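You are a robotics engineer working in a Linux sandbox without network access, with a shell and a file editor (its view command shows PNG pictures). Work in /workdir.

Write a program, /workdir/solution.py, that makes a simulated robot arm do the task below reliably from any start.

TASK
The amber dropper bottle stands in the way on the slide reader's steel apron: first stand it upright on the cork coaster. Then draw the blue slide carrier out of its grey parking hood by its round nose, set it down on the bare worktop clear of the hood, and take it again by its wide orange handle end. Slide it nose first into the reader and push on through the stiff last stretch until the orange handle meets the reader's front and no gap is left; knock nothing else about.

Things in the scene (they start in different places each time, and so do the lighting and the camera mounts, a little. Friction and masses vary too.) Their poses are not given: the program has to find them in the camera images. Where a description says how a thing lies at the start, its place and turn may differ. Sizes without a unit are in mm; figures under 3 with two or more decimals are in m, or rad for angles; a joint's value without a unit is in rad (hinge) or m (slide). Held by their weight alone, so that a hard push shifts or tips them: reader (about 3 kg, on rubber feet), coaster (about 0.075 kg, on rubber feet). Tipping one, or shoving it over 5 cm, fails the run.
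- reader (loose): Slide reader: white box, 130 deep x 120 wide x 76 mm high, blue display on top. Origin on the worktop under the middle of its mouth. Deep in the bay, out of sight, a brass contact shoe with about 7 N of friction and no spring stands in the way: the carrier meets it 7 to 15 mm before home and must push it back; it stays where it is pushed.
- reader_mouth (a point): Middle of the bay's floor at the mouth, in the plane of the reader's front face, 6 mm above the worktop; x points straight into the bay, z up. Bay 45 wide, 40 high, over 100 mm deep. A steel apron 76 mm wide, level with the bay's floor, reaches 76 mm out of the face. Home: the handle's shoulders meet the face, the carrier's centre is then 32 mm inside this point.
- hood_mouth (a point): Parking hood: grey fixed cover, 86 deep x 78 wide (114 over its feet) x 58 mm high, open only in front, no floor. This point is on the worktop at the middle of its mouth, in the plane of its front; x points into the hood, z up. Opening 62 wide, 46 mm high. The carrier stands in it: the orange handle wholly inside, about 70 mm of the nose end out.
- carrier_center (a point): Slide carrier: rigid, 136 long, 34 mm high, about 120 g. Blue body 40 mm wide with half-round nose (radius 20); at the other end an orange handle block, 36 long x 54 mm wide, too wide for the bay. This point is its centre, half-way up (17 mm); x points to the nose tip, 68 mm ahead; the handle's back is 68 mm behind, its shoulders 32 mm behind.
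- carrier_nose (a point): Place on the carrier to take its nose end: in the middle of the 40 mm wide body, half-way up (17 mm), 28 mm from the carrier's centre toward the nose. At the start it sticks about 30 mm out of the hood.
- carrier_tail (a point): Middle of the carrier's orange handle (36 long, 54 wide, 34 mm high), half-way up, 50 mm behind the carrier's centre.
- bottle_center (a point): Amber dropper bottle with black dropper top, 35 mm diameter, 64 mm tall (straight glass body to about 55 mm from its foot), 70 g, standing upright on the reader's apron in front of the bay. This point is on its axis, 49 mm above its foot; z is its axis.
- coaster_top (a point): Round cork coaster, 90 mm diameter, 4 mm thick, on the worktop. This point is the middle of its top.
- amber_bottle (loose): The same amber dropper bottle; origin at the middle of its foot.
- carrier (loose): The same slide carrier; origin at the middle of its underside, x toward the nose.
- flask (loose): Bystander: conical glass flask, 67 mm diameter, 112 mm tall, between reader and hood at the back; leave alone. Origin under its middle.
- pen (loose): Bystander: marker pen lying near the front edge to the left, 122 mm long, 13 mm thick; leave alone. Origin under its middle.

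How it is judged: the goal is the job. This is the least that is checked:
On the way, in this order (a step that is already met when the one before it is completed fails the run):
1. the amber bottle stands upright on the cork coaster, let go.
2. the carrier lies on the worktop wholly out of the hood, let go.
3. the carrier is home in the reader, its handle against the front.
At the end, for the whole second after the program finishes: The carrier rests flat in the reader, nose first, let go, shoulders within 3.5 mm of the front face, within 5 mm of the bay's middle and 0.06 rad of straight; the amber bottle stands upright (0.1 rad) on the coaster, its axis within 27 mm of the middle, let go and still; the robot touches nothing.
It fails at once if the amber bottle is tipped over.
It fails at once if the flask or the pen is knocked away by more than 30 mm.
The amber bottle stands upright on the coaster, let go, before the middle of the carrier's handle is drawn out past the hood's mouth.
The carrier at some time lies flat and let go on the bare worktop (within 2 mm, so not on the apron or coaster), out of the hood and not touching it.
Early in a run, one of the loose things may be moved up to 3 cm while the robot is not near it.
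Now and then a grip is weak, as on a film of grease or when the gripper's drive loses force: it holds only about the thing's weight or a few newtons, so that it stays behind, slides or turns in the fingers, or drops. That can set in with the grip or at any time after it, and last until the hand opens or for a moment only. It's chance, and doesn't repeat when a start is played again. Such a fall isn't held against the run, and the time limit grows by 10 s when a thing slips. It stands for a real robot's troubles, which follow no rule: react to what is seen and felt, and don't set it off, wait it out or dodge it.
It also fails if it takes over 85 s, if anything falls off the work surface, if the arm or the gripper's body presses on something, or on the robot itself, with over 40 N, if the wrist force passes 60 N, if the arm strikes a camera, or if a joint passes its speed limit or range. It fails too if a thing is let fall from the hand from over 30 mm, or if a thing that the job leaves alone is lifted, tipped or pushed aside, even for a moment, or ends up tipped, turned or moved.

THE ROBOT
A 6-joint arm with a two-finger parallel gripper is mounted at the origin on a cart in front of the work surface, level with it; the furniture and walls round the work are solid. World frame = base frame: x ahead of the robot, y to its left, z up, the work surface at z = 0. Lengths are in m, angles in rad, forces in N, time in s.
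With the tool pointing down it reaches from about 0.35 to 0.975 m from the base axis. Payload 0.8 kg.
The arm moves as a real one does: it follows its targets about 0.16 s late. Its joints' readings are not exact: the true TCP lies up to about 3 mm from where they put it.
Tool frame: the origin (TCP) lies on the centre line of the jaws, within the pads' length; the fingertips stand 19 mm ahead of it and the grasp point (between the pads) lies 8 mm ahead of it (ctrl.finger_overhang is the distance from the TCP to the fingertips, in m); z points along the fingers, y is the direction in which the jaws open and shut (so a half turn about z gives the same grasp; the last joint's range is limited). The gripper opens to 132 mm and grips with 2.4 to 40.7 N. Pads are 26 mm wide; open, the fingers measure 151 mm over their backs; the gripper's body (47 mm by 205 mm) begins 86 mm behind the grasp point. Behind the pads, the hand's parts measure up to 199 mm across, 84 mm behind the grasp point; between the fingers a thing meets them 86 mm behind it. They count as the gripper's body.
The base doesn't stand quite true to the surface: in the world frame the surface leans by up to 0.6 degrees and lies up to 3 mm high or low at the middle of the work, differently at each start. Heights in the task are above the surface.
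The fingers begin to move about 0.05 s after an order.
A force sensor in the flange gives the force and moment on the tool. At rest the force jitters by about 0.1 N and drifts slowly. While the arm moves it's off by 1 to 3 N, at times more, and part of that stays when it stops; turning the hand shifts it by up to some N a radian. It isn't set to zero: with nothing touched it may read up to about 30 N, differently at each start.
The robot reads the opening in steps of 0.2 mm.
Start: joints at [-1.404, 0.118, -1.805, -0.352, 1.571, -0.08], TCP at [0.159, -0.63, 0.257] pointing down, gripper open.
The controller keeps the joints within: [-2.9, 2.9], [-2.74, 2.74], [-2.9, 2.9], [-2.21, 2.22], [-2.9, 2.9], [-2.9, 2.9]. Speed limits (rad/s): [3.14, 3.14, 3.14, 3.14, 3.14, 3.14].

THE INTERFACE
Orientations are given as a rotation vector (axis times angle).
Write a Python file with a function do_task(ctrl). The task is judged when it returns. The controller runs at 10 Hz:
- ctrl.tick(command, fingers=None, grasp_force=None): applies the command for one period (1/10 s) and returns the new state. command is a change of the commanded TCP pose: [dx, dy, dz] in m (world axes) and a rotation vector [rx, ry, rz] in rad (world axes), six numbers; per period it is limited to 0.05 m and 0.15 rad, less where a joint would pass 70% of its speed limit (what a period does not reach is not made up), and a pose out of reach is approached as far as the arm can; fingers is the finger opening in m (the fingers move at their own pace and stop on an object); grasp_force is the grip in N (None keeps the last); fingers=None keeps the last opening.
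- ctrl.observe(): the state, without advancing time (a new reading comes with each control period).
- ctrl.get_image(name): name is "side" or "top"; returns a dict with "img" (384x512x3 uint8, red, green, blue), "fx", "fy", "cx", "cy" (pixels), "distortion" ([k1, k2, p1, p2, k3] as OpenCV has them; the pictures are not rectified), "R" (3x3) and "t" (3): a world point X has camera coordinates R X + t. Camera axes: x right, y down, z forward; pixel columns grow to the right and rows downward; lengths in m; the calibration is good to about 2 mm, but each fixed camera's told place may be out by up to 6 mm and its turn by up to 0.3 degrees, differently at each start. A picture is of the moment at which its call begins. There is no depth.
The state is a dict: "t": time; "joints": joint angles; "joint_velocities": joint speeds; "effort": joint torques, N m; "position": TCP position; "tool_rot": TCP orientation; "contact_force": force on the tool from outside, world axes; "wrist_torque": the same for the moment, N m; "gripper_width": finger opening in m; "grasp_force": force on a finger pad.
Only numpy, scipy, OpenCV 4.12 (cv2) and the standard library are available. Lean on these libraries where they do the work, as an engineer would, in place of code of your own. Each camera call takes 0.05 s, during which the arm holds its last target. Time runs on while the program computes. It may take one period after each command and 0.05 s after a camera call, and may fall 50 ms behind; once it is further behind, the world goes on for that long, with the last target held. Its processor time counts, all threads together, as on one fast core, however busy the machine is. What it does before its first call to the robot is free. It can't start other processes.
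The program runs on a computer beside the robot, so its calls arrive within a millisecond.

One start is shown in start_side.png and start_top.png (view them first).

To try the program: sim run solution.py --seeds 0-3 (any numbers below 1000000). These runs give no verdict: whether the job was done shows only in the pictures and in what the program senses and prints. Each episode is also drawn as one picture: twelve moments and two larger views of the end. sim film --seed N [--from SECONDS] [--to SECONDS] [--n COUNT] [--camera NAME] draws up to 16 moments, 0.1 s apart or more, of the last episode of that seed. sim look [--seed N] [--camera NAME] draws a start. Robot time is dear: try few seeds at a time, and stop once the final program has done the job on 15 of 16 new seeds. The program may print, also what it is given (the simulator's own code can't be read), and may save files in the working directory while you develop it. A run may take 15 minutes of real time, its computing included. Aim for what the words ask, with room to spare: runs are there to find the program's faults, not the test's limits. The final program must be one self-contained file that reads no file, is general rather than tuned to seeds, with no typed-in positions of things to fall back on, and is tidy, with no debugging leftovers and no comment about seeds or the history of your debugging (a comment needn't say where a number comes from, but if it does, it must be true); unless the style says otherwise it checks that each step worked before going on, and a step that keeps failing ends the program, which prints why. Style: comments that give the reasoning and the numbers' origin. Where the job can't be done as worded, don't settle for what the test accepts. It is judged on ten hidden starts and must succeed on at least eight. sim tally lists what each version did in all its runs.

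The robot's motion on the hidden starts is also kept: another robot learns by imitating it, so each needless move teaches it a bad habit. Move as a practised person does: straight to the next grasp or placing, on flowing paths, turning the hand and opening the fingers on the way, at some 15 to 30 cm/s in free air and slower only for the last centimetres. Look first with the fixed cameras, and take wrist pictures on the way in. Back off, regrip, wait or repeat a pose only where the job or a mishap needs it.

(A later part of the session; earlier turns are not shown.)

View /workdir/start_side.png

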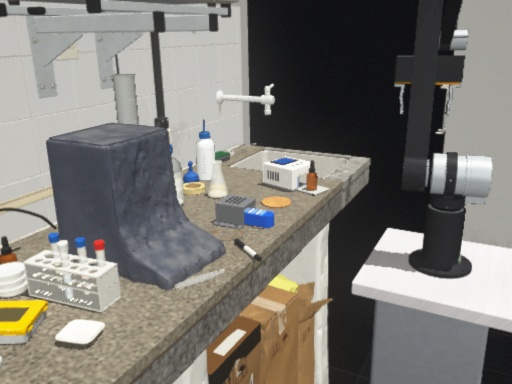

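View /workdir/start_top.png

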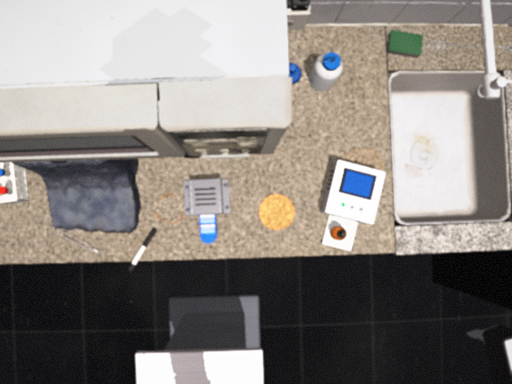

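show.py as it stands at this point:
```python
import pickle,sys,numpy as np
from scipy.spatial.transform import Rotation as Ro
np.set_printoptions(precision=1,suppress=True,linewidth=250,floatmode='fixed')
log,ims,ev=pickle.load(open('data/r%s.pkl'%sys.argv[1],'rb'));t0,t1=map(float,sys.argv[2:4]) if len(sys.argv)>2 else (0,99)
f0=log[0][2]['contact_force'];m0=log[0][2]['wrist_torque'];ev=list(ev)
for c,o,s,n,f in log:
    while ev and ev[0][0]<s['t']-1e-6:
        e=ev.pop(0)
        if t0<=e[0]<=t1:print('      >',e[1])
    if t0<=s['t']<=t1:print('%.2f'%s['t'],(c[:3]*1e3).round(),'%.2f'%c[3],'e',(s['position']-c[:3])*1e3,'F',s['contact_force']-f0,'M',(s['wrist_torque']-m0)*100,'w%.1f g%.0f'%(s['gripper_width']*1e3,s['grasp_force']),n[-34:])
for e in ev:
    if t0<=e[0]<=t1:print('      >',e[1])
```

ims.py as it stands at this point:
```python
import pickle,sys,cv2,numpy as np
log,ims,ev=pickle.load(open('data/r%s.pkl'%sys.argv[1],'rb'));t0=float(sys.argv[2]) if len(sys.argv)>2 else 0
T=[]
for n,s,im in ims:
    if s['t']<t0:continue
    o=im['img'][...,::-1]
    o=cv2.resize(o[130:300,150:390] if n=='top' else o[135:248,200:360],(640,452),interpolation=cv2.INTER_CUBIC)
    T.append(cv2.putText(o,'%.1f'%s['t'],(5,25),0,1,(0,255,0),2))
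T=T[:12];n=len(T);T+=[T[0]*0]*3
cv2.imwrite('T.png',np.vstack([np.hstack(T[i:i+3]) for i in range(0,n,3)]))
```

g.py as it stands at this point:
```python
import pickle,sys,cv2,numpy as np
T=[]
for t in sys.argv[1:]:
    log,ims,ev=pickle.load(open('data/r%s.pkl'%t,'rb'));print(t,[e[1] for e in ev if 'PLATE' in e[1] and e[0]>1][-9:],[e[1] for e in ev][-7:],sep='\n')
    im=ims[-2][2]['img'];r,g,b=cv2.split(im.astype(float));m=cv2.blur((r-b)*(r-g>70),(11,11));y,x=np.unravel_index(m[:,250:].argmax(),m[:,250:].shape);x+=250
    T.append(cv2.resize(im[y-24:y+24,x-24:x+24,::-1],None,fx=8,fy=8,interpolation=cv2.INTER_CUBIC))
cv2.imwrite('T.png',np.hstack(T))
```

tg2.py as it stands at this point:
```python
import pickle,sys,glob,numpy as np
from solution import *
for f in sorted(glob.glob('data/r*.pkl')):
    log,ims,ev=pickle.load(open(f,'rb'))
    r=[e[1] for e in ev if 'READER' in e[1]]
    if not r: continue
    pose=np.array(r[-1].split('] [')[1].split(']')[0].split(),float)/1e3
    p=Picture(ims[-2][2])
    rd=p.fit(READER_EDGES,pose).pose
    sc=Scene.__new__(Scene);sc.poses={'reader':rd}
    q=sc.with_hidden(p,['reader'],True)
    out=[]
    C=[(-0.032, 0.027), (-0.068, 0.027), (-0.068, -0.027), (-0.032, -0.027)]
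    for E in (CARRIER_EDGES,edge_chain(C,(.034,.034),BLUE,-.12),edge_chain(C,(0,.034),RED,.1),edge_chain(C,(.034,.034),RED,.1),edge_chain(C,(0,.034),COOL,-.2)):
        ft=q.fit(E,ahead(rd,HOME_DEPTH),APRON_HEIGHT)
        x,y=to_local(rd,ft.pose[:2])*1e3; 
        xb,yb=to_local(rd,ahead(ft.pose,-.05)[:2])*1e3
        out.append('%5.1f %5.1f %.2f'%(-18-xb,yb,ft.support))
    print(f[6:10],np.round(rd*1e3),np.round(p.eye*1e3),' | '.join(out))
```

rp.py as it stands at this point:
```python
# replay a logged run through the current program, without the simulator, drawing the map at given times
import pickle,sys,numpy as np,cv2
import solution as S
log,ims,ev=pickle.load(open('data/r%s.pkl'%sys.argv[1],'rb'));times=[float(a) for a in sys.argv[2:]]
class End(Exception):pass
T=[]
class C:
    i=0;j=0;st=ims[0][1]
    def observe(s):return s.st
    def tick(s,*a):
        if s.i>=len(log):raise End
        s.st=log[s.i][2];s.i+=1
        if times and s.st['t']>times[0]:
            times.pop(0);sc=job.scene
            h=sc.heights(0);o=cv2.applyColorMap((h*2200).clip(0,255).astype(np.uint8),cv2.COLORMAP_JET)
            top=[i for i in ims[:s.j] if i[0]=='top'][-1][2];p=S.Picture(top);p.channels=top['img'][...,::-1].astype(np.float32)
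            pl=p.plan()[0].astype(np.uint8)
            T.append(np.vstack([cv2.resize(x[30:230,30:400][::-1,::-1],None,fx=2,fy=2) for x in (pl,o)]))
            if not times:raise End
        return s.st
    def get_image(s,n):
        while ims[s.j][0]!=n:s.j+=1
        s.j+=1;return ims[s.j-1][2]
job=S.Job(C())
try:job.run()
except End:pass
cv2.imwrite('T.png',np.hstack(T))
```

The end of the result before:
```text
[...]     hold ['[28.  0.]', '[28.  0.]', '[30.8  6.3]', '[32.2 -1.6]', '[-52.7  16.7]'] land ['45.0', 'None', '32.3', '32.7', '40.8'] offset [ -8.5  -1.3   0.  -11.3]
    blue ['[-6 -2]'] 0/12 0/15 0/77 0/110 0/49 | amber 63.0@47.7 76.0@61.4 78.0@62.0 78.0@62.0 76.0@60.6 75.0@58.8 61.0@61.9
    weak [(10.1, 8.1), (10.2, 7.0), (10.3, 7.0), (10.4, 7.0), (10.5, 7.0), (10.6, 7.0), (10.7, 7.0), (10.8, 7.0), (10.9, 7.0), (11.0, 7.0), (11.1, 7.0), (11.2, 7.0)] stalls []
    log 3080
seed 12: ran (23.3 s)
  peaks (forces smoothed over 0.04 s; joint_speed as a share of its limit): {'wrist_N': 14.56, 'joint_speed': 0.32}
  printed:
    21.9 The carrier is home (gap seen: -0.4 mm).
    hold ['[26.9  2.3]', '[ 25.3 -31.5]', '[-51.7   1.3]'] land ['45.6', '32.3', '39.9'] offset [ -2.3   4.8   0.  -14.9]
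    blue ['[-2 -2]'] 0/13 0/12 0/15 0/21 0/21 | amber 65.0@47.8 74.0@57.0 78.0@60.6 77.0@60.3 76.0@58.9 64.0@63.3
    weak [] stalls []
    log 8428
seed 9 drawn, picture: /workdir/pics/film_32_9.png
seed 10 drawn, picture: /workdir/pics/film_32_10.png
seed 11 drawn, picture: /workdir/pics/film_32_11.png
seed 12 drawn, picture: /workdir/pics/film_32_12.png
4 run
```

```bash
cd /workdir && python3 show.py 4467 6.5 15 | cut -c1-140 | grep -v "PLATE\|READER"; python3 ims.py 4467 0; cp T.png T2.png; python3 g.py 8504 4263 >/dev/null;  python3 show.py 8504 19.4 20.8; python3 show.py 8504 22.3 23;  python3 tg2.py
```

View /workdir/T2.png

View /workdir/T.png

```text
6.55 [ 527.0 -119.0   47.0] 0.02 e [-0.8 -0.6  2.2] F [ 5.2  0.3 -1.2] M [-3.8 28.8 -8.7] w34.2 g20 move_bottle/w/touch_down
6.65 [ 527.0 -119.0   46.0] 0.02 e [-0.6 -1.4  2.4] F [ 4.7  0.4 -0.9] M [-5.1 28.9 -9.1] w34.2 g20 move_bottle/w/touch_down
6.75 [ 527.0 -119.0   44.0] 0.02 e [-0.7 -3.2  2.7] F [ 5.2  0.9 -1.0] M [-5.2 30.3 -9.2] w34.2 g20 move_bottle/w/touch_down
6.85 [ 527.0 -119.0   43.0] 0.02 e [-0.4 -3.4  3.0] F [3.0 0.8 1.9] M [ 5.2 57.5 -9.0] w34.2 g20 move_bottle/w/touch_down
6.95 [ 527.0 -119.0   46.0] 0.02 e [ 0.5 -3.5  0.0] F [4.9 0.3 0.7] M [-6.9 35.9 -9.1] w34.2 g20 move_bottle/w/touch_down
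      > touch_down 46.0
7.05 [ 527.0 -119.0   46.0] 0.02 e [ 0.5 -2.8 -0.3] F [ 5.6  1.3 -0.5] M [-4.9 28.2 -9.3] w38.7 g0 move_bottle/release
7.15 [ 527.0 -119.0   46.0] 0.02 e [-0.1 -2.1 -0.8] F [ 4.7  0.6 -0.1] M [-5.1 30.1 -8.8] w56.5 g0 move_bottle/release
7.25 [ 527.0 -119.0   46.0] 0.02 e [-0.2 -1.5 -0.9] F [ 4.9  0.1 -0.7] M [-5.3 29.3 -9.0] w68.2 g0 move_bottle/release
      > fit ['COASTER_EDGES'] [ 524.6 -121.1    0. ] d[0. 0. 0.] sup 0.00 seen 0.00
      > fit ['COASTER_EDGES'] [ 522.2 -122.8    0. ] d[1.5 2.3 0. ] sup 0.00 seen 0.00
      > fit ['CARRIER_EDGES'] [ 601.8   48.5 3056. ] d[0.  0.1 2.7] sup 1.00 seen 0.45
7.40 [ 527.0 -119.0   49.0] 0.02 e [-0.3 -0.7 -3.9] F [ 4.5  0.1 -0.7] M [-4.3 28.1 -7.8] w69.9 g0 move_bottle/follow
7.50 [ 527.0 -119.0   57.0] 0.02 e [ -1.1  -0.0 -10.5] F [5.0 1.2 0.4] M [-4.2 29.6 -9.1] w69.9 g0 move_bottle/follow
7.60 [ 527.0 -119.0   71.0] 0.02 e [ -2.1   0.3 -18.3] F [ 4.9  0.7 -0.6] M [-5.0 29.1 -9.0] w70.1 g0 move_bottle/follow
7.70 [ 527.0 -119.0   91.0] 0.02 e [ -2.2   0.4 -26.3] F [ 4.6  0.9 -1.3] M [-5.2 28.9 -9.1] w70.1 g0 move_bottle/follow
      > amber_top 66.0 z 64.7
7.85 [ 528.0 -116.0  111.0] 0.02 e [ -1.0  -3.0 -23.3] F [ 5.0  1.2 -0.5] M [-6.1 26.4 -9.1] w71.3 g0 rrier/approach/reach/travel/follow
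7.95 [ 530.0 -110.0  127.0] 0.02 e [ -3.7  -5.9 -25.3] F [ 4.0  0.0 -1.1] M [-5.0 31.0 -9.6] w71.9 g0 rrier/approach/reach/travel/follow
8.05 [ 532.0 -103.0  136.0] 0.01 e [ -3.2  -9.3 -18.0] F [ 5.3  0.8 -0.4] M [-7.8 28.7 -8.7] w71.9 g0 rrier/approach/reach/travel/follow
8.15 [535.0 -90.0 139.0] 0.01 e [ -4.7 -15.9  -8.8] F [ 4.1 -0.9  0.5] M [-8.4 30.8 -7.9] w72.1 g0 rrier/approach/reach/travel/follow
8.25 [541.0 -71.0 139.0] -0.00 e [ -7.3 -24.6  -3.0] F [ 4.2 -0.9 -0.5] M [-8.8 29.8 -9.2] w72.1 g0 rrier/approach/reach/travel/follow
8.35 [546.0 -52.0 137.0] -0.01 e [ -8.6 -27.1   0.6] F [ 5.3  1.0 -1.0] M [-4.3 30.2 -8.9] w72.1 g0 rrier/approach/reach/travel/follow
8.45 [551.0 -34.0 128.0] -0.02 e [ -7.7 -26.1  11.8] F [ 4.2  1.0 -0.1] M [-4.2 28.7 -8.6] w72.1 g0 rrier/approach/reach/travel/follow
      > fit ['COASTER_EDGES'] [ 524.3 -121.     0. ] d[-0.3  0.1  0. ] sup 1.00 seen 0.39
      > fit ['BOTTLE_EDGES'] [ 523.9 -123.9    7.8] d[-1.1 -1.1 -0. ] sup 1.00 seen 0.33
      > fit ['CARRIER_EDGES'] [ 601.8   48.8 3062.6] d[0.  0.3 9.4] sup 1.00 seen 0.03
8.60 [556.0 -15.0 116.0] -0.04 e [ -7.4 -18.0  16.0] F [4.3 0.3 1.4] M [-4.2 32.0 -8.3] w72.1 g0 rrier/approach/reach/travel/follow
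8.70 [562.0   6.0 101.0] -0.05 e [ -7.8 -22.0  23.3] F [ 5.5  0.3 -0.2] M [-4.6 28.3 -8.8] w72.1 g0 rrier/approach/reach/travel/follow
8.80 [568.0  25.0  87.0] -0.06 e [ -8.3 -23.5  24.1] F [ 4.7  1.9 -0.1] M [-4.2 29.7 -8.9] w72.1 g0 rrier/approach/reach/travel/follow
8.90 [572.0  40.0  76.0] -0.07 e [ -7.9 -20.3  21.7] F [ 6.3  1.3 -1.3] M [-2.9 28.6 -8.8] w72.1 g0 rrier/approach/reach/travel/follow
9.00 [575.0  51.0  65.0] -0.07 e [ -6.2 -12.1  20.6] F [ 5.0 -0.4 -0.2] M [-2.6 27.5 -8.7] w72.1 g0 rrier/approach/reach/travel/follow
9.10 [576.0  54.0  51.0] -0.07 e [-3.8 -3.5 23.2] F [ 0.6 -1.8  2.5] M [-2.2 62.6 26.4] w72.1 g0 rrier/approach/reach/travel/follow
9.20 [576.0  54.0  40.0] -0.07 e [-3.4 -7.8 19.6] F [ 3.2 -2.0 -2.7] M [-21.8  34.3 -20.2] w72.1 g0 rrier/approach/reach/travel/follow
9.30 [576.0  54.0  33.0] -0.07 e [ 2.3 -7.2 18.9] F [ 4.5 -6.3  2.5] M [-15.6  21.1  -9.3] w72.1 g0 rrier/approach/reach/travel/follow
9.40 [576.0  54.0  31.0] -0.07 e [ 2.0 -6.7 12.3] F [ 4.6 -6.5  1.0] M [ -6.7  28.8 -14.4] w72.1 g0 rrier/approach/reach/travel/follow
9.50 [576.0  54.0  31.0] -0.07 e [ 3.6 -6.9  9.1] F [ 2.6 -5.8  1.8] M [ -8.0  27.7 -10.7] w72.1 g0 rrier/rest_carrier/approach/settle
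9.60 [576.0  54.0  31.0] -0.07 e [ 3.8 -6.9  7.5] F [ 3.7 -6.7  1.5] M [ -8.7  28.7 -12.3] w72.1 g0 rrier/rest_carrier/approach/settle
9.70 [576.0  54.0  31.0] -0.07 e [ 4.0 -6.9  7.2] F [ 3.1 -7.1  1.6] M [ -6.7  29.7 -11.5] w72.1 g0 rrier/rest_carrier/approach/settle
9.80 [576.0  54.0  31.0] -0.07 e [ 4.1 -6.9  7.1] F [ 3.5 -7.0  2.1] M [ -7.4  29.6 -10.9] w72.1 g0 rrier/rest_carrier/approach/settle
9.90 [576.0  54.0  31.0] -0.07 e [ 4.1 -6.9  7.1] F [ 3.4 -7.2  2.2] M [ -7.3  29.7 -11.3] w72.1 g0 rrier/rest_carrier/approach/settle
10.00 [576.0  54.0  31.0] -0.07 e [ 4.1 -6.9  7.1] F [ 3.3 -7.0  1.9] M [ -7.4  29.8 -11.2] w72.1 g0 rrier/rest_carrier/approach/settle
      > fit ['COASTER_EDGES'] [ 524.5 -121.     0. ] d[-0.1  0.1 -0. ] sup 1.00 seen 1.00
      > fit ['BOTTLE_EDGES'] [ 524.6 -124.7    7.8] d[-0.5 -1.9  0. ] sup 1.00 seen 1.00
      > fit ['CARRIER_EDGES'] [ 601.7   48.4 3053.3] d[0. 0. 0.] sup 0.00 seen 0.00
      > fit ['CARRIER_EDGES'] [ 597.2   50.  3116.4] d[ -0.5   1.6 -76.8] sup 0.00 seen 0.00
10.15 [576.0  54.0  31.0] -0.07 e [ 4.0 -7.0  7.0] F [ 3.5 -7.2  1.3] M [-10.1  29.2 -12.6] w67.6 g0 load_carrier/rest_carrier/grip
10.25 [576.0  54.0  31.0] -0.07 e [ 3.8 -7.0  6.8] F [ 4.9 -8.1  0.3] M [ -8.0  21.6 -15.3] w49.7 g1 load_carrier/rest_carrier/grip
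10.35 [576.0  54.0  31.0] -0.07 e [ 3.7 -7.1  6.7] F [ 3.9 -7.0  1.0] M [-11.3  25.1  -9.6] w40.3 g39 load_carrier/rest_carrier/grip
10.45 [576.0  54.0  31.0] -0.07 e [ 3.7 -7.1  6.7] F [ 3.0 -6.9  1.1] M [-11.2  32.5  -8.1] w40.3 g39 load_carrier/rest_carrier/grip
10.55 [574.0  55.0  33.0] -0.07 e [ 6.0 -7.3  4.5] F [ 3.0 -6.8  0.9] M [-11.6  30.7  -8.8] w40.3 g39 rrier/rest_carrier/draw_out/follow
10.65 [565.0  55.0  36.0] -0.07 e [13.8 -7.9  1.3] F [ 5.8 -6.2 -1.7] M [-11.7   7.7 -10.3] w40.3 g39 rrier/rest_carrier/draw_out/follow
10.75 [554.0  56.0  37.0] -0.07 e [19.6 -8.1  1.9] F [ 6.7 -5.2 -2.1] M [-12.1  20.0 -31.8] w40.3 g39 rrier/rest_carrier/draw_out/follow
10.85 [543.0  57.0  37.0] -0.07 e [20.4 -2.7  2.5] F [ 4.6  3.2 -2.8] M [-9.3 13.9 -9.3] w40.3 g39 rrier/rest_carrier/draw_out/follow
10.95 [563.0  55.0  39.0] -0.07 e [-10.6   1.4  -1.3] F [ 2.4 -1.1 -0.9] M [-38.4  26.5 -28.5] w40.3 g39 /rest_carrier/draw_out/follow/halt
11.05 [567.0  54.0  39.0] -0.07 e [-11.6   0.4  -0.2] F [ 4.4 -1.6 -1.9] M [-21.1  33.0  -8.6] w40.3 g39 rrier/rest_carrier/draw_out/follow
11.15 [567.0  54.0  39.0] -0.07 e [-7.0  0.7  0.1] F [ 3.8  0.2 -2.1] M [-29.4  43.3 -22.0] w40.3 g39 rrier/rest_carrier/draw_out/follow
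11.25 [567.0  54.0  39.0] -0.07 e [-3.0  0.5  1.7] F [ 4.0 -0.7 -1.0] M [-40.6  44.1 -27.0] w40.3 g39 over_carrier/take_to_refuge/follow
11.35 [567.0  54.0  38.0] -0.07 e [-1.7  0.3  2.4] F [ 4.0 -1.6 -1.4] M [-41.4  41.1 -24.5] w40.3 g39 over_carrier/lay_down/w/touch_down
11.45 [567.0  54.0  36.0] -0.07 e [-1.1  0.2  2.6] F [ 3.9 -0.9 -1.5] M [-38.8  32.9 -22.2] w40.3 g39 over_carrier/lay_down/w/touch_down
11.55 [567.0  54.0  35.0] -0.07 e [-0.5 -0.1  3.0] F [ 1.6 -2.0  1.7] M [-38.1  55.2 -14.1] w40.3 g39 over_carrier/lay_down/w/touch_down
11.65 [567.0  54.0  33.0] -0.07 e [ 0.6 -0.6  4.3] F [-0.8 -1.9  5.8] M [-45.7 102.6  -8.4] w40.3 g39 over_carrier/lay_down/w/touch_down
11.75 [567.0  54.0  32.0] -0.07 e [ 2.0 -1.5  5.7] F [-2.7 -2.8  9.2] M [-49.7 127.0   2.8] w40.3 g39 over_carrier/lay_down/w/touch_down
11.85 [567.0  54.0  38.0] -0.07 e [ 2.4 -1.7 -0.0] F [-3.9 -2.7 10.2] M [-52.4 136.0   9.8] w40.3 g39 over_carrier/lay_down/w/touch_down
      > touch_down 37.7
11.95 [567.0  54.0  38.0] -0.07 e [ 1.2  1.9 -1.9] F [ 5.4 -0.7 -0.7] M [-8.0 24.3  6.6] w44.8 g0 recover_carrier/lay_down/release
12.05 [567.0  54.0  38.0] -0.07 e [ 0.3  7.5 -2.0] F [ 6.1 -0.2 -1.8] M [-4.1 24.3 -8.2] w62.7 g0 recover_carrier/lay_down/release
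12.15 [567.0  54.0  38.0] -0.07 e [-0.7  8.9 -2.0] F [ 3.3  1.4 -0.2] M [-3.1 30.8 -7.4] w70.8 g0 recover_carrier/lay_down/release
      > fit ['COASTER_EDGES'] [ 524.6 -121.     0. ] d[ 0.  0. -0.] sup 0.99 seen 1.00
      > fit ['BOTTLE_EDGES'] [ 524.3 -124.8    7.8] d[-0.2 -0.   0. ] sup 1.00 seen 1.00
      > fit ['CARRIER_EDGES'] [ 577.5   57.6 3036.9] d[  2.1  -2.2 -30.4] sup 0.14 seen 0.08
      > check_hold [28.  0.]
12.30 [567.0  54.0  41.0] -0.07 e [ 0.2  2.9 -3.5] F [3.4 0.9 0.1] M [-2.6 28.1  2.8] w71.9 g0 rrier/approach/reach/travel/follow
12.40 [567.0  54.0  50.0] -0.07 e [ -0.9   1.3 -10.5] F [ 4.8 -0.3 -1.3] M [-4.4 29.9 -3.4] w71.9 g0 rrier/approach/reach/travel/follow
12.50 [567.0  55.0  59.0] -0.07 e [ -1.0  -0.8 -12.7] F [ 5.1  0.2 -0.4] M [-2.9 28.0 -6.8] w72.1 g0 rrier/approach/reach/travel/follow
12.60 [567.0  58.0  63.0] -0.07 e [-0.6 -3.5 -8.9] F [ 4.1 -0.3 -1.1] M [-3.8 28.6 -6.7] w72.1 g0 rrier/approach/reach/travel/follow
12.70 [567.0  61.0  59.0] -0.07 e [ 0.0 -7.3  0.6] F [ 3.7 -0.2 -0.7] M [-9.8 33.6  2.9] w72.1 g0 rrier/approach/reach/travel/follow
12.80 [567.0  63.0  49.0] -0.07 e [-0.4 -8.3 11.2] F [ 2.7 -0.5 -0.5] M [-1.5 36.3  8.0] w72.1 g0 rrier/approach/reach/travel/follow
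12.90 [567.0  63.0  39.0] -0.07 e [ 1.2 -7.5 17.4] F [ 0.8 -0.8  0.9] M [-1.7 75.1 39.5] w72.1 g0 rrier/approach/reach/travel/follow
13.00 [567.0  63.0  33.0] -0.07 e [ 1.3 -1.7 14.6] F [ 0.0 -1.4 -0.3] M [-1.4 72.1 37.6] w72.1 g0 rrier/approach/reach/travel/follow
13.10 [567.0  63.0  31.0] -0.07 e [ 1.8  3.1 10.6] F [ 0.3  0.5 -0.3] M [-3.1 73.0 30.0] w72.1 g0 rrier/approach/reach/travel/follow
13.20 [567.0  63.0  31.0] -0.07 e [2.2 4.2 6.6] F [-1.5 -0.0 -0.0] M [-2.7 83.8 43.6] w72.1 g0 rrier/rest_carrier/approach/settle
13.30 [567.0  63.0  31.0] -0.07 e [2.2 4.5 5.0] F [-0.6  0.3  1.2] M [ 1.8 83.4 45.1] w72.1 g0 rrier/rest_carrier/approach/settle
13.40 [567.0  63.0  31.0] -0.07 e [2.3 4.6 4.6] F [-1.4 -0.5  1.1] M [ 3.7 84.9 49.0] w72.1 g0 rrier/rest_carrier/approach/settle
13.50 [567.0  63.0  31.0] -0.07 e [2.3 4.6 4.4] F [-1.4 -0.2  1.2] M [ 5.1 86.5 49.6] w72.1 g0 rrier/rest_carrier/approach/settle
13.60 [567.0  63.0  31.0] -0.07 e [2.3 4.6 4.4] F [-1.4 -0.5  1.4] M [ 6.3 86.2 49.4] w72.1 g0 rrier/rest_carrier/approach/settle
13.70 [567.0  63.0  31.0] -0.07 e [2.3 4.6 4.4] F [-1.7 -0.1  1.3] M [ 6.6 86.0 48.6] w72.1 g0 rrier/rest_carrier/approach/settle
      > fit ['COASTER_EDGES'] [ 524.6 -121.1    0. ] d[ 0.1 -0.1 -0. ] sup 0.99 seen 1.00
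      > fit ['BOTTLE_EDGES'] [ 524.3 -124.9    7.8] d[ 0.  -0.2 -0. ] sup 1.00 seen 1.00
      > fit ['CARRIER_EDGES'] [ 591.6   56.8 3153.2] d[-1.8 -1.7 85.8] sup 1.00 seen 0.08
13.85 [567.0  63.0  31.0] -0.07 e [2.2 4.5 4.3] F [-1.3  0.2  1.2] M [ 2.8 85.4 45.9] w67.6 g0 load_carrier/rest_carrier/grip
13.95 [567.0  63.0  31.0] -0.07 e [1.9 3.1 3.9] F [-0.8  1.0 -0.4] M [-4.8 80.1 40.3] w49.7 g0 load_carrier/rest_carrier/grip
14.05 [567.0  63.0  31.0] -0.07 e [2.0 1.7 4.0] F [-1.0  0.4 -0.1] M [-6.5 88.0 41.9] w42.5 g37 load_carrier/rest_carrier/grip
14.15 [567.0  63.0  31.0] -0.07 e [2.0 1.8 4.0] F [-1.0  0.5  0.1] M [-6.4 91.1 41.2] w42.5 g37 load_carrier/rest_carrier/grip
14.25 [564.0  64.0  33.0] -0.07 e [4.3 1.5 1.7] F [-0.1  0.6  0.1] M [-6.0 83.8 39.4] w42.5 g37 rrier/rest_carrier/draw_out/follow
14.35 [556.0  64.0  37.0] -0.07 e [11.9  1.1 -1.5] F [ 2.9  1.3 -0.6] M [-3.3 46.5 16.7] w42.5 g37 rrier/rest_carrier/draw_out/follow
14.45 [544.0  65.0  37.0] -0.07 e [17.1  1.0 -0.8] F [ 5.8  0.7 -1.0] M [ 2.2 26.3 -8.8] w42.5 g37 rrier/rest_carrier/draw_out/follow
14.55 [533.0  66.0  37.0] -0.07 e [17.5 -1.1 -0.2] F [ 4.2  1.3 -0.8] M [-2.2 29.2 -9.8] w42.5 g37 rrier/rest_carrier/draw_out/follow
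14.65 [522.0  67.0  37.0] -0.07 e [16.4 -1.6 -0.5] F [ 4.8  0.3 -1.9] M [-1.7 32.4 -8.9] w42.5 g37 rrier/rest_carrier/draw_out/follow
14.75 [510.0  68.0  37.0] -0.07 e [16.7 -1.8  0.3] F [ 5.2  0.7 -2.5] M [-2.7 30.7 -9.7] w42.5 g37 rrier/rest_carrier/draw_out/follow
14.85 [500.0  69.0  37.0] -0.07 e [15.3 -1.6  0.5] F [ 4.0  0.4 -3.1] M [-2.2 31.8 -9.6] w42.5 g37 rrier/rest_carrier/draw_out/follow
14.95 [494.0  70.0  37.0] -0.07 e [11.1 -1.2  0.5] F [ 4.2  0.4 -1.0] M [-2.7 33.7 -9.3] w42.5 g37 rrier/rest_carrier/draw_out/follow
19.45 [ 504.0 -300.0   42.0] -3.09 e [-19.5  -0.6  -1.1] F [-3.5 -1.6 -0.4] M [ 28.1  15.8 -35.7] w53.9 g40 load_carrier/slide_home
19.55 [ 517.0 -300.0   42.0] -3.09 e [-19.3  -0.3  -0.2] F [-4.4 -2.2 -1.1] M [ 32.3   7.9 -40.0] w53.9 g40 load_carrier/slide_home
19.65 [ 530.0 -300.0   42.0] -3.09 e [-19.4  -0.4   0.1] F [-3.7 -2.9 -1.4] M [ 32.6  10.3 -37.7] w53.9 g40 load_carrier/slide_home
19.75 [ 541.0 -299.0   42.0] -3.09 e [-18.2  -0.3   0.2] F [-3.2 -1.5  0.4] M [ 31.6   9.4 -38.8] w53.9 g40 load_carrier/slide_home
19.85 [ 549.0 -299.0   42.0] -3.09 e [-13.4  -0.3   0.4] F [-3.2 -0.8 -0.9] M [ 32.1   7.7 -38.6] w53.9 g40 load_carrier/slide_home
19.95 [ 551.0 -299.0   42.0] -3.09 e [-7.6 -0.2  0.5] F [-3.6 -2.1 -1.1] M [ 31.8   7.4 -38.4] w53.9 g40 load_carrier/slide_home
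20.05 [ 554.0 -299.0   42.0] -3.09 e [-5.4 -0.2  0.3] F [-2.8 -1.2 -1.7] M [ 31.9   8.9 -39.0] w53.9 g40 load_carrier/slide_home
20.15 [ 557.0 -299.0   42.0] -3.09 e [-5.7 -0.6 -0.1] F [-4.8 -1.1 -0.4] M [ 39.8  42.1 -34.8] w53.9 g40 load_carrier/slide_home
20.25 [ 560.0 -299.0   42.0] -3.09 e [-8.4 -1.4 -1.8] F [-7.6 -1.5 -0.1] M [ 43.3  78.2 -32.0] w53.9 g40 load_carrier/slide_home
20.35 [ 563.0 -299.0   42.0] -3.09 e [-10.5  -2.3  -2.6] F [-11.6  -0.2   2.8] M [ 64.3 134.5 -16.2] w53.9 g40 load_carrier/slide_home
20.45 [ 565.0 -299.0   42.0] -3.09 e [-10.3  -2.6  -2.8] F [-11.3  -0.1   3.0] M [ 60.6 133.0 -19.3] w53.9 g40 load_carrier/slide_home
20.55 [ 567.0 -299.0   42.0] -3.09 e [-10.3  -2.6  -3.1] F [-12.1  -0.6   2.5] M [ 61.6 133.9 -18.4] w53.9 g40 load_carrier/slide_home
20.65 [ 570.0 -299.0   43.0] -3.09 e [-10.3  -2.6  -3.2] F [-10.8  -0.3   2.2] M [ 60.7 134.4 -17.7] w53.9 g40 load_carrier/slide_home
20.75 [ 572.0 -299.0   43.0] -3.09 e [-12.1  -2.9  -3.8] F [-15.1   0.4   4.6] M [ 84.0 182.8 -27.7] w53.9 g40 load_carrier/slide_home
22.35 [ 458.0 -303.0  109.0] -3.09 e [ 1.4 -1.7  0.3] F [-3.4 -1.7  0.0] M [ 39.0   5.4 -34.6] w77.9 g0 oad_carrier/leave_and_check/settle
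      > fit ['PLATE_EDGES'] [  463.3  -301.7 -3111.8] d[ 0.1  0.6 -4.7] sup 1.00 seen 0.92
      > fit ['READER_EDGES'] [ 588.6 -296.6    8. ] d[ 0.2 -0.1  0.9] sup 0.96 seen 0.90
      > fit ['COASTER_EDGES'] [ 581.6 -158.4   -0. ] d[-0.1 -0.1 -0. ] sup 1.00 seen 1.00
      > fit ['BOTTLE_EDGES'] [ 584.  -160.1   10. ] d[-0.1  0.  -0. ] sup 1.00 seen 1.00
      > fit ['CARRIER_EDGES'] [ 618.9 -296.7   37.5] d[-1.6 -0.4 30.4] sup 0.94 seen 0.36
      > fit ['CARRIER_EDGES'] [ 618.5 -295.9   37.8] d[-2.1  0.4 29.8] sup 0.94 seen 0.36
0020 [ 517. -386. -316.] [ 511. -115. 1373.]   0.3  -0.9 0.94 |   0.3  -0.9 0.94 |   0.6  -5.2 0.71 |  -0.2  -1.6 0.77 |   1.7  -3.1 0.97
1360 [ 575. -320. -232.] [ 478. -129. 1399.]  -0.1  -0.7 1.00 |  -0.1  -0.7 1.00 |  -1.7  -3.0 0.70 |   1.5   1.0 0.71 |  -1.2  -2.1 1.00
2507 [ 544. -253. -178.] [ 495. -138. 1403.]   0.0  -0.0 0.00 |   0.0  -0.0 0.00 |   0.0  -0.0 0.00 |   0.0  -0.0 0.00 |   0.0  -0.0 0.00
2663 [ 618. -360. -336.] [ 484. -133. 1401.]   0.4  -1.9 0.97 |   0.4  -1.9 0.97 |  -2.0  -4.0 1.00 |   0.3  -2.1 0.97 |  -1.8  -3.6 1.00
3080 [ 631. -283. -336.] [ 473. -114. 1368.]   1.1  -0.8 1.00 |   1.1  -0.8 1.00 |  -1.8  -1.9 0.97 |   1.5  -0.9 1.00 |  -1.3  -1.8 1.00
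3151 [ 569. -262.  -88.] [ 488. -127. 1394.]   0.1  -1.4 1.00 |   0.1  -1.4 1.00 |  -0.0  -3.0 0.97 |   0.1  -1.7 0.97 |  -0.1  -2.6 1.00
3563 [ 500. -244. -220.] [ 507. -131. 1396.]   0.4  -2.2 1.00 |   0.4  -2.2 1.00 |   1.5  -3.5 1.00 |   0.5  -2.4 0.94 |   1.5  -3.4 1.00
4170 [ 564. -296.   76.] [ 512. -115. 1373.]   0.5  -1.1 0.97 |   0.5  -1.1 0.97 |   1.7  -3.5 0.94 |   0.0  -1.3 0.90 |   2.0  -2.4 0.97
4263 [ 579. -355. -286.] [ 499. -126. 1405.]   0.5   0.0 1.00 |   0.5   0.0 1.00 |  -0.3  -1.9 1.00 |   0.3   0.1 0.97 |  -0.4  -1.4 1.00
4467 [ 602. -304.   24.] [ 481. -109. 1392.]   0.7  -0.9 0.97 |   0.7  -0.9 0.97 |  -0.0  -4.1 0.74 |   1.4  -0.3 0.68 |   0.7  -2.9 1.00
4787 [ 522. -265. -266.] [ 469. -107. 1393.]  -0.1  -1.0 1.00 |  -0.1  -1.0 1.00 |  -0.3  -2.6 1.00 |  -0.3  -1.3 1.00 |  -0.2  -2.4 1.00
5438 [ 497. -329. -254.] [ 496. -118. 1371.]  -1.0  -1.1 1.00 |  -1.0  -1.1 1.00 |   0.2  -4.2 0.68 |  -0.0  -0.4 0.68 |   0.2  -2.8 1.00
5439 [ 546. -328. -197.] [ 468. -135. 1380.]  -0.2  -2.0 1.00 |  -0.2  -2.0 1.00 |  -0.4  -4.2 1.00 |  -0.2  -2.2 1.00 |  -0.4  -3.8 1.00
5452 [ 508. -412. -147.] [ 459. -149. 1371.]  -1.2  -1.5 0.93 |  -1.2  -1.5 0.93 |  -0.9  -4.4 1.00 |  -2.2  -1.6 1.00 |  -0.1  -3.2 1.00
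8138 [ 483. -295. -349.] [ 501. -112. 1380.]  -0.6  -0.9 1.00 |  -0.6  -0.9 1.00 |   1.1  -3.1 0.97 |  -0.5  -1.2 1.00 |   0.8  -2.6 1.00
8428 [ 495. -302. -265.] [ 473. -118. 1403.]  -0.7  -0.6 1.00 |  -0.7  -0.6 1.00 |  -0.4  -3.0 0.74 |  -0.6  -0.5 0.71 |  -0.1  -2.1 1.00
8504 [ 588. -297.    7.] [ 484. -117. 1397.]   1.9  -1.1 0.94 |   1.9  -1.1 0.94 |   2.2  -3.2 0.87 |   2.0  -1.2 0.87 |   2.3  -2.6 0.97
```

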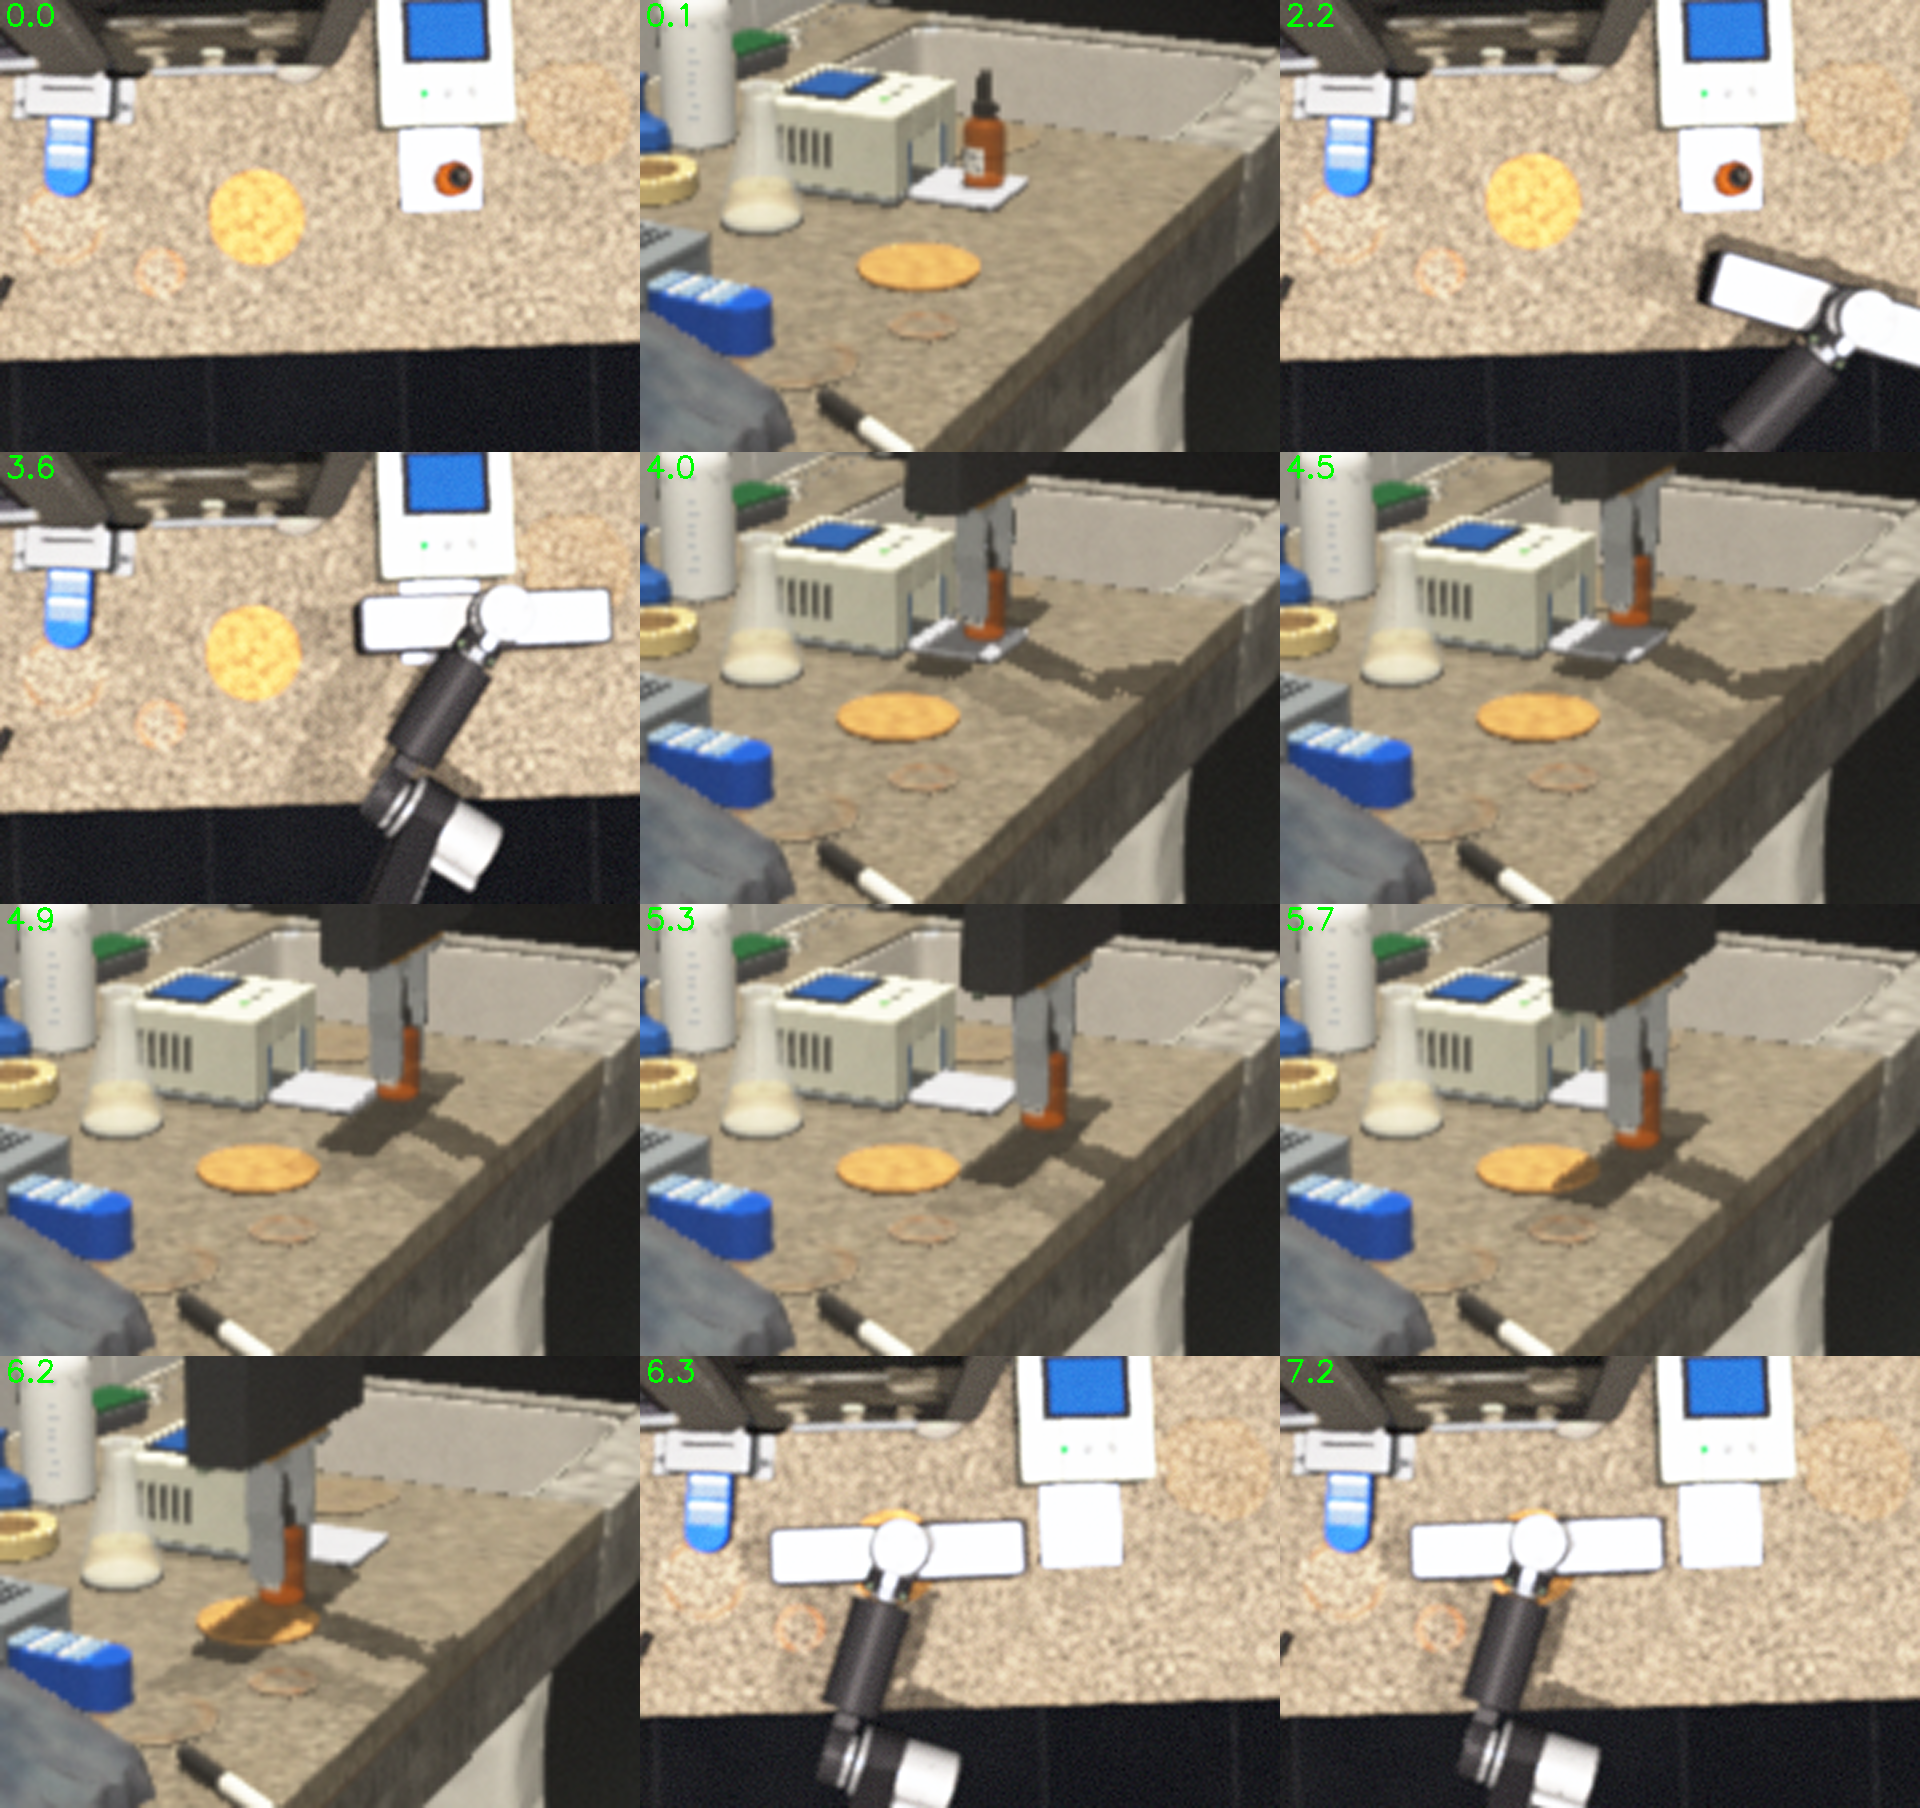

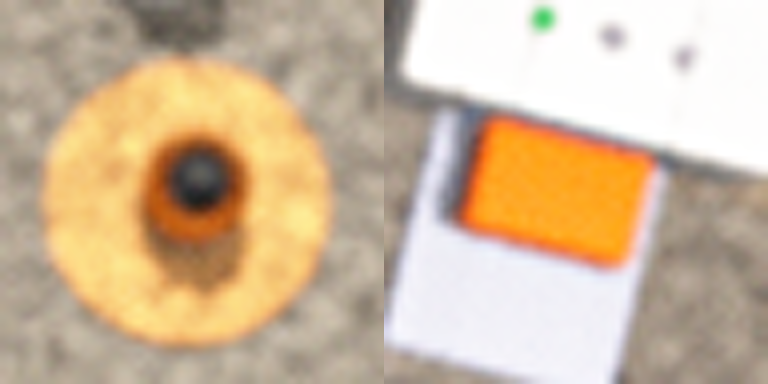

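```bash
cd /workdir && cat > iv.py <<'E'
import pickle,sys,cv2,numpy as np
log,ims,ev=pickle.load(open('data/r%s.pkl'%sys.argv[1],'rb'))
T=[]
for a in sys.argv[2:]:
    n,t=a.split(':');im=min((i for i in ims if i[0]==n),key=lambda i:abs(i[1]['t']-float(t)))
    T.append(cv2.resize(im[2]['img'][...,::-1][60:340,40:400],None,fx=2.6,fy=2.6,interpolation=cv2.INTER_CUBIC))
cv2.imwrite('T2.png',np.vstack([np.hstack(T[i:i+2]) for i in range(0,len(T),2)]))
E
python3 iv.py 4467 top:0 top:10 side:0 side:16; python3 rp.py 4467 5 9
```

View /workdir/T2.png

View /workdir/T.png

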